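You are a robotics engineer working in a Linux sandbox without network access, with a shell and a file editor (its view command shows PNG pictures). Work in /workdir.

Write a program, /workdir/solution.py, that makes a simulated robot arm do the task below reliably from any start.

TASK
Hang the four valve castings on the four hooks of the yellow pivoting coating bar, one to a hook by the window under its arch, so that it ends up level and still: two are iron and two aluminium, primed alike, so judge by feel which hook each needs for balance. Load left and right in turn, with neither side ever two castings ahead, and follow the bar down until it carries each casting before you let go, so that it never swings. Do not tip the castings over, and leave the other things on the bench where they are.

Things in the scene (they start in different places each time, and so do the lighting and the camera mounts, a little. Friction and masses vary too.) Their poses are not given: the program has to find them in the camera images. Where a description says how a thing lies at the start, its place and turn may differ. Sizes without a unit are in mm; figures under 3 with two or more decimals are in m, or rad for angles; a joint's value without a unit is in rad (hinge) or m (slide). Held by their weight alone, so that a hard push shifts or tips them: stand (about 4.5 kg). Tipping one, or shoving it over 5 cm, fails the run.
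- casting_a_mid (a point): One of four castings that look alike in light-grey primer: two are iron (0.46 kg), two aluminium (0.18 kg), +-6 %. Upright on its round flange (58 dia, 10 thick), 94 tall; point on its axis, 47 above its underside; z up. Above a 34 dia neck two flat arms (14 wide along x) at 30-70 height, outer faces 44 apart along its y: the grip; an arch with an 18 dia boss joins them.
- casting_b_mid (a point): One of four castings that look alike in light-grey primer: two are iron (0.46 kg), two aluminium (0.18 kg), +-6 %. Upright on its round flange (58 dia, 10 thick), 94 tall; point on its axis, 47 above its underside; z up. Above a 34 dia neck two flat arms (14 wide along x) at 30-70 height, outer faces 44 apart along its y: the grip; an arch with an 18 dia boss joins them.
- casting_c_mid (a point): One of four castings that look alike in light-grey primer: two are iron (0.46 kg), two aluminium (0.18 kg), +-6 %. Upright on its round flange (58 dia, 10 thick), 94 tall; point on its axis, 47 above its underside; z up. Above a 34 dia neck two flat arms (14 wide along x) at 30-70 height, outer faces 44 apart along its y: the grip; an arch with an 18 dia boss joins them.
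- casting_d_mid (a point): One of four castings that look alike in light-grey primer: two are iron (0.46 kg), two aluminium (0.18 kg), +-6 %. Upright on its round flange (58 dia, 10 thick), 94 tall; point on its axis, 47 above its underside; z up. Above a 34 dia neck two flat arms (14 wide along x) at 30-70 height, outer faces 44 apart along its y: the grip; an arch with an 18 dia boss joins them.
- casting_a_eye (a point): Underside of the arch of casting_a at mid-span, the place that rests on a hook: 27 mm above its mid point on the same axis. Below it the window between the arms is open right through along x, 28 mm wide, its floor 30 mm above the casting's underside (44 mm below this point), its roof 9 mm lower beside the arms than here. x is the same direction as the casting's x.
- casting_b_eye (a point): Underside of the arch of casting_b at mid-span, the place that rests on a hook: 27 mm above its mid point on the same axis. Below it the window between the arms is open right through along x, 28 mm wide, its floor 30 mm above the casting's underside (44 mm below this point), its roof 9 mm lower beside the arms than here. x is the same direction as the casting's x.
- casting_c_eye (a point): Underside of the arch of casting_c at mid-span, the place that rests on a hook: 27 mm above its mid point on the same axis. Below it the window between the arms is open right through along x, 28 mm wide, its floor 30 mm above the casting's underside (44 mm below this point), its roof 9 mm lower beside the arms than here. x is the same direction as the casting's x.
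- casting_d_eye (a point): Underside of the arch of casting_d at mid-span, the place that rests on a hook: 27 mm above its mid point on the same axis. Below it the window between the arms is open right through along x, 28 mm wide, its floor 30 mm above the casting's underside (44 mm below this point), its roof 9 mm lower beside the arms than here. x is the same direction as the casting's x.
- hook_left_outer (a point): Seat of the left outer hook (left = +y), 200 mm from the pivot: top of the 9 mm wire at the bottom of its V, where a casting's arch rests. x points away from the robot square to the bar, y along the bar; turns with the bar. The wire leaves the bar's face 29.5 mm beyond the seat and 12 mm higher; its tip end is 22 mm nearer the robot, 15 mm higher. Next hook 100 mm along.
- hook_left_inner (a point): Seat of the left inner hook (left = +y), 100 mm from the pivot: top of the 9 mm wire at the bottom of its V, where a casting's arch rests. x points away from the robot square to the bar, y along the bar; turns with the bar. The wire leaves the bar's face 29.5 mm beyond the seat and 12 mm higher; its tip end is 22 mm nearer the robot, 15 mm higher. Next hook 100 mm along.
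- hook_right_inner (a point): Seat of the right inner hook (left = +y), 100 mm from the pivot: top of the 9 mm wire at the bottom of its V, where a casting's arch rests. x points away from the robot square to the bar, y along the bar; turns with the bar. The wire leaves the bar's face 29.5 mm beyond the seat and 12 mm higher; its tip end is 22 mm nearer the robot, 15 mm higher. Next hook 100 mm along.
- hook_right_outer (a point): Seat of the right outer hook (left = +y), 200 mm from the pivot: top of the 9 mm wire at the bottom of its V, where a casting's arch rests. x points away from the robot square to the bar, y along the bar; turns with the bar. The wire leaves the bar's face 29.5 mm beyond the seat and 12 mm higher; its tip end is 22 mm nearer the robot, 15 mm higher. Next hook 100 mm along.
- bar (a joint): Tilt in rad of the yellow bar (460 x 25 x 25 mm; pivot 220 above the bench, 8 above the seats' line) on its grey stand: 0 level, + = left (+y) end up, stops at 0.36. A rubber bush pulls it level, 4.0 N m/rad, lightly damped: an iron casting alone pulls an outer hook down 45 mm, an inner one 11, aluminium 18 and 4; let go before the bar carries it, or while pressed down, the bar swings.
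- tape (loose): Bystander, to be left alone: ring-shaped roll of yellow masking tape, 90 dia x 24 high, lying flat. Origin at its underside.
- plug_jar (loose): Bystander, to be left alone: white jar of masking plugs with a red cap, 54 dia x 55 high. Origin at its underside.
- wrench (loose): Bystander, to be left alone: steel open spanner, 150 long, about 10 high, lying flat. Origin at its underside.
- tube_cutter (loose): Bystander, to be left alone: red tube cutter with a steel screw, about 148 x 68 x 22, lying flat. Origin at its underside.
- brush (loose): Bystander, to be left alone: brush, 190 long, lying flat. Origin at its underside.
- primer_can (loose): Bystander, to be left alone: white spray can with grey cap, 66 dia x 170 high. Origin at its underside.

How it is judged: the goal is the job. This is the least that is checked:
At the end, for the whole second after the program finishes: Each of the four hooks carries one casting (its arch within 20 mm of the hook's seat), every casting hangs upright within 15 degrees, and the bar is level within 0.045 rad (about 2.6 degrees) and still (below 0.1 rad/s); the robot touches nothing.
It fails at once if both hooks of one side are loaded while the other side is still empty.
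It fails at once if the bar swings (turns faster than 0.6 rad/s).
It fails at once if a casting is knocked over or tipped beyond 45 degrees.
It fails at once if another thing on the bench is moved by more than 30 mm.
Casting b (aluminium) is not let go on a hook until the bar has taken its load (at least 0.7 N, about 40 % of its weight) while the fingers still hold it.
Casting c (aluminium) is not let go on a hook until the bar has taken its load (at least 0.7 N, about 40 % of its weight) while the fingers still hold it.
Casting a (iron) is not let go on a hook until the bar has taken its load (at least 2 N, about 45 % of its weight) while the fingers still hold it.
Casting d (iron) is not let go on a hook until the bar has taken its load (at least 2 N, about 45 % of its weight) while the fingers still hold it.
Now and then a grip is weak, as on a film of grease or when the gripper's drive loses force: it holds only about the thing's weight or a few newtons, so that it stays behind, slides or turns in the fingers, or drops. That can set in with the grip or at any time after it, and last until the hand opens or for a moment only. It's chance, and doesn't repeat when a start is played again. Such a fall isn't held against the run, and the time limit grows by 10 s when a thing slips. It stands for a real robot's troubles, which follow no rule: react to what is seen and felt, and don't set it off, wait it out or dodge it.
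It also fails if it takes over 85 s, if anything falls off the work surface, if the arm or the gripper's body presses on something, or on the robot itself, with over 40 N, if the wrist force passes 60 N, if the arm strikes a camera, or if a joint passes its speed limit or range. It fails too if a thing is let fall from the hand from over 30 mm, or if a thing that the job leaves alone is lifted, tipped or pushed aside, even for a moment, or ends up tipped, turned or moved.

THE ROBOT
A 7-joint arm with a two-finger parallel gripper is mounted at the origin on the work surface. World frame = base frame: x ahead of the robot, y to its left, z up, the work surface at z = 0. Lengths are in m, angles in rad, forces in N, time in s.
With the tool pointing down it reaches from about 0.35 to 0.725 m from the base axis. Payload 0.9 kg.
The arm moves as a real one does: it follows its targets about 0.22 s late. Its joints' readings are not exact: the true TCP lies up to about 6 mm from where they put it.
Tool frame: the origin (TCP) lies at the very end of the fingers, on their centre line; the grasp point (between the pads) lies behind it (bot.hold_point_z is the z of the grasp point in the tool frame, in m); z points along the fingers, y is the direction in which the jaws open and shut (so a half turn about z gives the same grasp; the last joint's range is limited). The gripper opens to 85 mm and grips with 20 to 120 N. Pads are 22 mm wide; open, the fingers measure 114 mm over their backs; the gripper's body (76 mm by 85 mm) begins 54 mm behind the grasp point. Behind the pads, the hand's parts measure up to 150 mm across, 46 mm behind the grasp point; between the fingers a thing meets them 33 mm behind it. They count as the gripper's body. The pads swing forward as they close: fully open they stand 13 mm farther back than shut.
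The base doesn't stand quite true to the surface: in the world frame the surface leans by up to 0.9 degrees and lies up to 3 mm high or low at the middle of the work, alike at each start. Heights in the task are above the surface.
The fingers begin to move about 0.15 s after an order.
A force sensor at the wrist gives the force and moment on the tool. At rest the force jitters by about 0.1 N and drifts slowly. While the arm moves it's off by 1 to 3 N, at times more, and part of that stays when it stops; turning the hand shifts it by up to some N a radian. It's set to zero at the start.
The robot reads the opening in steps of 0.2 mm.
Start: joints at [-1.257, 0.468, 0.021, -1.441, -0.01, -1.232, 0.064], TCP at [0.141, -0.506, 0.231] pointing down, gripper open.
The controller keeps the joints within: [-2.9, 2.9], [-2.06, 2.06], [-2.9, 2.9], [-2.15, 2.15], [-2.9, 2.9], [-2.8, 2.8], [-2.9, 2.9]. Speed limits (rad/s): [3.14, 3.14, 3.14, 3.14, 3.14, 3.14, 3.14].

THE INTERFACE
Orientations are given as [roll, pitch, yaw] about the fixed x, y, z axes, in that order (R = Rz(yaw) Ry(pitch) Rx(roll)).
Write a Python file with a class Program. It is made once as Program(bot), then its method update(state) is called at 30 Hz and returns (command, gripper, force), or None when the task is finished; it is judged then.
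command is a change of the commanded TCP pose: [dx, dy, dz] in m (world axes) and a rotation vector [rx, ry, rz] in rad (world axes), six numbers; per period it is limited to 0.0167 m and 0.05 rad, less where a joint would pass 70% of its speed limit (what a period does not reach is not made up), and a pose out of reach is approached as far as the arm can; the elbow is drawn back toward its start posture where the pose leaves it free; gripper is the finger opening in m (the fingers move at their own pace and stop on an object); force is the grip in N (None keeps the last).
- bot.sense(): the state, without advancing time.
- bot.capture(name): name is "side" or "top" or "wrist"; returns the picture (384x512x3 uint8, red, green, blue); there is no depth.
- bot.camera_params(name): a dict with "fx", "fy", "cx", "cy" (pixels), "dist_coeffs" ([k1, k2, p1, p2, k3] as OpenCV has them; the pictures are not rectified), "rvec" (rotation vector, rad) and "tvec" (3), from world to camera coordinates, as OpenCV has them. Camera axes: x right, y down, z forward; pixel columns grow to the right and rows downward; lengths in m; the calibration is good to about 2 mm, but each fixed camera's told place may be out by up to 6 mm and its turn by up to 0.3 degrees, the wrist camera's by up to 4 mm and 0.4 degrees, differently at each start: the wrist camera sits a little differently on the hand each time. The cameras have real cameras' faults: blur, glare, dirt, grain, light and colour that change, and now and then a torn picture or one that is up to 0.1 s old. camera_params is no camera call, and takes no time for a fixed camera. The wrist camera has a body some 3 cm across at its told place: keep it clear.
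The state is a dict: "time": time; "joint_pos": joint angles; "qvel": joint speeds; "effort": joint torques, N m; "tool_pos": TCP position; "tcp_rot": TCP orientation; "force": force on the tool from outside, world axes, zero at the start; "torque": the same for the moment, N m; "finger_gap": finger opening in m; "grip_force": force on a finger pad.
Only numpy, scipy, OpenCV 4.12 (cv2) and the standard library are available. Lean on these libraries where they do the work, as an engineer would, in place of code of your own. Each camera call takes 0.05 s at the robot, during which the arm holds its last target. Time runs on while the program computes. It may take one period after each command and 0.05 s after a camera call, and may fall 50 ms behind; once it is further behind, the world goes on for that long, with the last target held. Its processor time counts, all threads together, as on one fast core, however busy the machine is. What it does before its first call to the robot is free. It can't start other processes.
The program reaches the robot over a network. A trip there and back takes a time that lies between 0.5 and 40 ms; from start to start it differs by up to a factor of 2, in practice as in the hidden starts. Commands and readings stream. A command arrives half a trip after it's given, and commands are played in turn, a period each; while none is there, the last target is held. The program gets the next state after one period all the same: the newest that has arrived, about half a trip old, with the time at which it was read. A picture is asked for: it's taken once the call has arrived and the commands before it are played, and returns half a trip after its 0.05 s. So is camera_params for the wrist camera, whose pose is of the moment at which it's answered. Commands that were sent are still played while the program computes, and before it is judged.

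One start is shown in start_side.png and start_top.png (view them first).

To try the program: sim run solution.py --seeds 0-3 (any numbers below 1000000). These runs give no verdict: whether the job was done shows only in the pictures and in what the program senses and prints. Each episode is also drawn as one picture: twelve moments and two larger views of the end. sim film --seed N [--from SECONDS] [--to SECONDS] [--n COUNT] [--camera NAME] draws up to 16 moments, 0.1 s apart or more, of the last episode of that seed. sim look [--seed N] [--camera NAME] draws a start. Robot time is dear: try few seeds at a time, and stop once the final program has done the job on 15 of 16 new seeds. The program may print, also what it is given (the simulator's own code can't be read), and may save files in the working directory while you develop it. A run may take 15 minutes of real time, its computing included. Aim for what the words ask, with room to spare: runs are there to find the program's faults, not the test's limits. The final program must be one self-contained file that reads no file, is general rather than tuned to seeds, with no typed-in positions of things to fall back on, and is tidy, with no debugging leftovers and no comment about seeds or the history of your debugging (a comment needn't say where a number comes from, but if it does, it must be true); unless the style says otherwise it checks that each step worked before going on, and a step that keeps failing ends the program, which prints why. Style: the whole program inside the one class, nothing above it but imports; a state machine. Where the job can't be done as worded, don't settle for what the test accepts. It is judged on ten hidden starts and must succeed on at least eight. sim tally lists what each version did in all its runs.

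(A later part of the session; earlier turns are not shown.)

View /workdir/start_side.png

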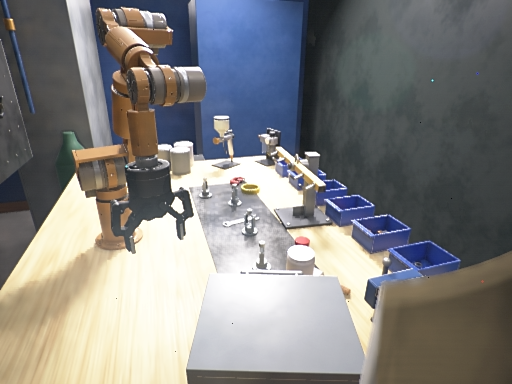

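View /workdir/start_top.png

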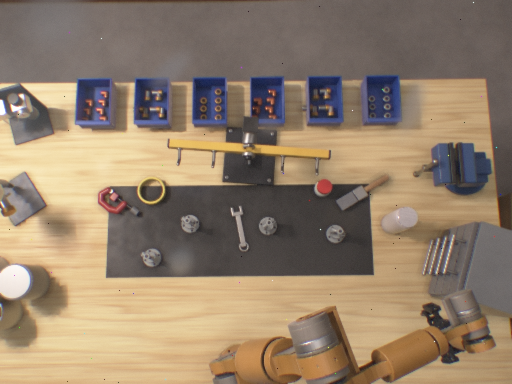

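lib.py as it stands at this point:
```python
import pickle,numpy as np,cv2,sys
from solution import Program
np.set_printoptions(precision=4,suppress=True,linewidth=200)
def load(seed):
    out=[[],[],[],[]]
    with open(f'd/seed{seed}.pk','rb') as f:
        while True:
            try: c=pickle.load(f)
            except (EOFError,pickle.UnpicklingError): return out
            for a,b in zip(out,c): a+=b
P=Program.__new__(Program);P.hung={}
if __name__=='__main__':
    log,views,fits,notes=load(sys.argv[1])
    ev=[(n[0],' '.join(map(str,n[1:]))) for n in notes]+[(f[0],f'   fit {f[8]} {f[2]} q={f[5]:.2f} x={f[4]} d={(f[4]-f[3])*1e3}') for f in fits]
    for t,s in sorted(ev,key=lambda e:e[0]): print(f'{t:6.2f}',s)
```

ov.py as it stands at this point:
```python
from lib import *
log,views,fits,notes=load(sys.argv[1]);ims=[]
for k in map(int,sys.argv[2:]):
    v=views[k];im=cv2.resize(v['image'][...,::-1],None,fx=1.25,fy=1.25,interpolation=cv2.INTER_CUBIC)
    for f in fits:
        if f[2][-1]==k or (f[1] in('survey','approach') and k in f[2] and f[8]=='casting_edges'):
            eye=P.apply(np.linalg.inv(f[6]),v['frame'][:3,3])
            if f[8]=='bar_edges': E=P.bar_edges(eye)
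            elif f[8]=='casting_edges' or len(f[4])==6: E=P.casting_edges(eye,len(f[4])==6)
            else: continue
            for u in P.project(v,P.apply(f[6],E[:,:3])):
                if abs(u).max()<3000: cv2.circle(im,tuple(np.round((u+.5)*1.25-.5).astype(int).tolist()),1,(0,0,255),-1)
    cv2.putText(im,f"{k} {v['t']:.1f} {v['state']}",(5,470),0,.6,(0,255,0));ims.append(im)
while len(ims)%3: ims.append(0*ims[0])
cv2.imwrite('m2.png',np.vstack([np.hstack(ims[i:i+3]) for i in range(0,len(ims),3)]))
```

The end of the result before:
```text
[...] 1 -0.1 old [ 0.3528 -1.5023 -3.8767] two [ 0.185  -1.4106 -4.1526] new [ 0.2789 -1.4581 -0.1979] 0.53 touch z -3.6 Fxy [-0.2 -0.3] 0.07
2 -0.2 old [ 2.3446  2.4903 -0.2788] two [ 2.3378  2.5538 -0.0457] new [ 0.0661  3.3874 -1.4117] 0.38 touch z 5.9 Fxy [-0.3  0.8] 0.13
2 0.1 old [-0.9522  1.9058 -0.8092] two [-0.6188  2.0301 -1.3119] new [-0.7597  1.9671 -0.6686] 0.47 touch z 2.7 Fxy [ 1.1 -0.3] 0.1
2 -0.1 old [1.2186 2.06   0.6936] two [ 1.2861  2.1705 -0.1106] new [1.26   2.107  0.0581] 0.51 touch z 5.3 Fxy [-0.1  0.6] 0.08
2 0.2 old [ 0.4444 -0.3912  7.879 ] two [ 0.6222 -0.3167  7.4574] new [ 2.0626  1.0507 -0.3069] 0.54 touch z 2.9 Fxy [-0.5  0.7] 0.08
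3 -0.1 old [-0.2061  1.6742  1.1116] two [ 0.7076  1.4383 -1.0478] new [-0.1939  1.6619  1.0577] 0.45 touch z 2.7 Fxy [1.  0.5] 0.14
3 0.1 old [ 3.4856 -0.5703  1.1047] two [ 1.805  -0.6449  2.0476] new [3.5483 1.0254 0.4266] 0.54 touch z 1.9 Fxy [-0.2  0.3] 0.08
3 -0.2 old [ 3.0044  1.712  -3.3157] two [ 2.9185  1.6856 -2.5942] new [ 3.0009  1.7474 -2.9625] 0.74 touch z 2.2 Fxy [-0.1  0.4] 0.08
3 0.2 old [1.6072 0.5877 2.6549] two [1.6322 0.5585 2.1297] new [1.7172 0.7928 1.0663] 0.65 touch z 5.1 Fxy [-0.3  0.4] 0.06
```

```bash
cd /workdir; python3 lib.py 1 | grep -v -e state -e route | head -40; python3 ov.py 1 0 1 2 3 6 7 18 30 42
```

View /workdir/m2.png

```text
  0.17    fit <lambda> [0] q=0.92 x=[-0.0018 -0.0029 -0.0012] d=[-1.7931 -2.8772 -1.2086]
  5.88 lean [0.08   0.0191] [ 0.4724  0.1122 -0.0038 -0.04  ]
  5.88    fit bar_edges [2] q=0.49 x=[0.6529 0.0314 0.2193 0.1399 0.0188] d=[12.4997 -3.5072 -0.6801  8.9523 18.8059]
  5.88    fit <lambda> [3] q=0.71 x=[ 0.4383  0.3175 -0.0007] d=[-0.7154 -0.0083 -0.9866]
  5.88    fit casting_edges [3] q=0.69 x=[ 0.4374  0.3178 -0.0021 -0.0674] d=[-0.9229  0.3007 -1.4219 19.8811]
  5.88    fit casting_edges [3] q=0.71 x=[ 0.4372  0.3179 -0.0025 -0.0642] d=[-0.1395  0.087  -0.3918  3.1503]
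  5.88    fit <lambda> [2] q=0.77 x=[ 0.4925 -0.1227 -0.0003] d=[-0.4822  0.0325 -0.6185]
  5.88    fit casting_edges [1, 2] q=0.69 x=[ 0.4906 -0.1238 -0.0039 -0.0338] d=[-1.9226 -1.1549 -3.5755 53.433 ]
  5.88    fit casting_edges [2] q=0.68 x=[ 0.491  -0.1236 -0.0038 -0.0331] d=[0.3876 0.1666 0.0324 0.7736]
  5.88    fit <lambda> [2] q=0.72 x=[ 0.4736  0.1114 -0.0003] d=[-1.4176  0.0701 -0.664 ]
  5.88    fit casting_edges [2, 3] q=0.67 x=[ 0.4724  0.1122 -0.0038 -0.04  ] d=[ -1.2004   0.8206  -3.4813 -39.9666]
  5.88    fit casting_edges [2] q=0.72 x=[ 0.4723  0.1122 -0.004  -0.0438] d=[-0.1108  0.018  -0.2002 -3.8611]
  5.88    fit <lambda> [1] q=0.23 x=[ 0.4199 -0.0758  0.    ] d=[ 0.4233 -0.4191 -0.3176]
  5.88    fit <lambda> [3] q=0.22 x=[0.4214 0.016  0.0003] d=[ 0.4272 -0.0435  0.0269]
  5.88    fit <lambda> [2] q=0.12 x=[ 0.5225 -0.0901  0.0003] d=[-0.5142  1.0521 -0.0393]
  5.88    fit <lambda> [1] q=0.48 x=[ 0.3552 -0.3419  0.0009] d=[0.2288 0.4485 0.6165]
  5.88    fit casting_edges [1] q=0.54 x=[ 0.3544 -0.3422  0.0005 -0.3032] d=[ -0.8239  -0.2835  -0.4475 -41.4077]
  5.88    fit casting_edges [1] q=0.54 x=[ 0.3542 -0.3423  0.0003 -0.3022] d=[-0.1755 -0.1252 -0.2261  1.017 ]
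  7.41    fit casting_edges [4] q=0.45 x=[ 0.4722  0.1123 -0.0043 -0.0878] d=[ -0.1526   0.1334  -0.4786 -47.8426]
  9.44    fit <lambda> [5] q=0.46 x=[ 0.0006  0.0003 -0.0031 -0.003   0.0035  0.0031] d=[ 0.6012  0.265  -3.0779 -2.9821  3.4904  3.1492]
 11.37    fit <lambda> [6] q=0.54 x=[-0.0002 -0.     -0.0004 -0.0019  0.0057  0.0138] d=[-0.2464 -0.0041 -0.3844 -1.9061  5.731  13.8094]
 11.37    fit bar_edges [6] q=0.39 x=[ 0.6551  0.0297  0.2129  0.1333 -0.0011] d=[  2.2883  -1.6922  -6.3745  -6.566  -19.9062]
 12.50    fit bar_edges [6, 7] q=0.26 x=[ 0.6552  0.0297  0.2127  0.1328 -0.0038] d=[ 0.0123 -0.0245 -0.2325 -0.4791 -2.7478]
 15.97 lean [0.     0.0398] [ 0.4906 -0.1238 -0.0039 -0.0338]
 17.67    fit casting_edges [16] q=0.53 x=[ 0.4917 -0.1239 -0.0049 -0.03  ] d=[ 1.1474 -0.1127 -0.981   3.8365]
 20.02    fit <lambda> [17] q=0.44 x=[-0.0015 -0.0008 -0.0018 -0.0021  0.0142 -0.0005] d=[-1.4521 -0.7548 -1.8042 -2.1426 14.1797 -0.4809]
 21.62    fit <lambda> [18] q=0.47 x=[-0.0002 -0.     -0.0004  0.0005 -0.0032 -0.0005] d=[-0.1922 -0.0088 -0.3527  0.4596 -3.2415 -0.4604]
 21.62    fit bar_edges [18] q=0.50 x=[ 0.6522  0.0307  0.2154  0.1468 -0.0649] d=[-0.6704 -0.706  -3.9517  6.9545  4.613 ]
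 22.79    fit bar_edges [18, 19] q=0.30 x=[ 0.6528  0.0305  0.2154  0.1411 -0.0733] d=[ 0.5772 -0.1765 -0.0115 -5.7464 -8.4185]
 27.38 lean [0.     0.0698] [ 0.4374  0.3178 -0.0021 -0.0674]
 29.54    fit casting_edges [28] q=0.47 x=[ 0.4387  0.3186 -0.003  -0.1097] d=[  1.3013   0.7461  -0.9134 -42.287 ]
 31.88    fit <lambda> [29] q=0.53 x=[-0.0018  0.0007 -0.0049  0.0008  0.0099  0.004 ] d=[-1.7606  0.6594 -4.9015  0.8212  9.931   4.0189]
 33.88    fit <lambda> [30] q=0.53 x=[-0.0005  0.     -0.0009 -0.0001 -0.0026  0.0011] d=[-0.5386  0.039  -0.8915 -0.07   -2.5714  1.0902]
 33.88    fit bar_edges [30] q=0.37 x=[0.6533 0.0293 0.2212 0.1408 0.0281] d=[ 0.4262 -2.0758  1.8354  0.9424  9.2946]
 34.90    fit bar_edges [30, 31] q=0.34 x=[0.6532 0.0292 0.2215 0.1399 0.0285] d=[-0.0681 -0.1094  0.3157 -0.9071  0.4228]
 40.69 lean [0.     0.2392] [ 0.3544 -0.3422  0.0005 -0.3032]
 43.09    fit casting_edges [40] q=0.49 x=[ 0.354  -0.3439 -0.0008 -0.3336] d=[ -0.385   -1.7282  -1.2948 -30.3554]
 45.49    fit <lambda> [41] q=0.48 x=[-0.0007 -0.0001 -0.0017 -0.0014  0.0102  0.0074] d=[-0.6798 -0.1485 -1.662  -1.4384 10.2125  7.4051]
 47.68    fit <lambda> [42] q=0.55 x=[-0.0006 -0.     -0.0012 -0.0014 -0.0036  0.0119] d=[-0.5778 -0.0321 -1.2157 -1.4461 -3.5983 11.8881]
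 47.68    fit bar_edges [42] q=0.48 x=[ 0.6532  0.0299  0.2166  0.1394 -0.0828] d=[ 0.3947 -1.5037 -2.7541 -0.4116 11.1901]
```

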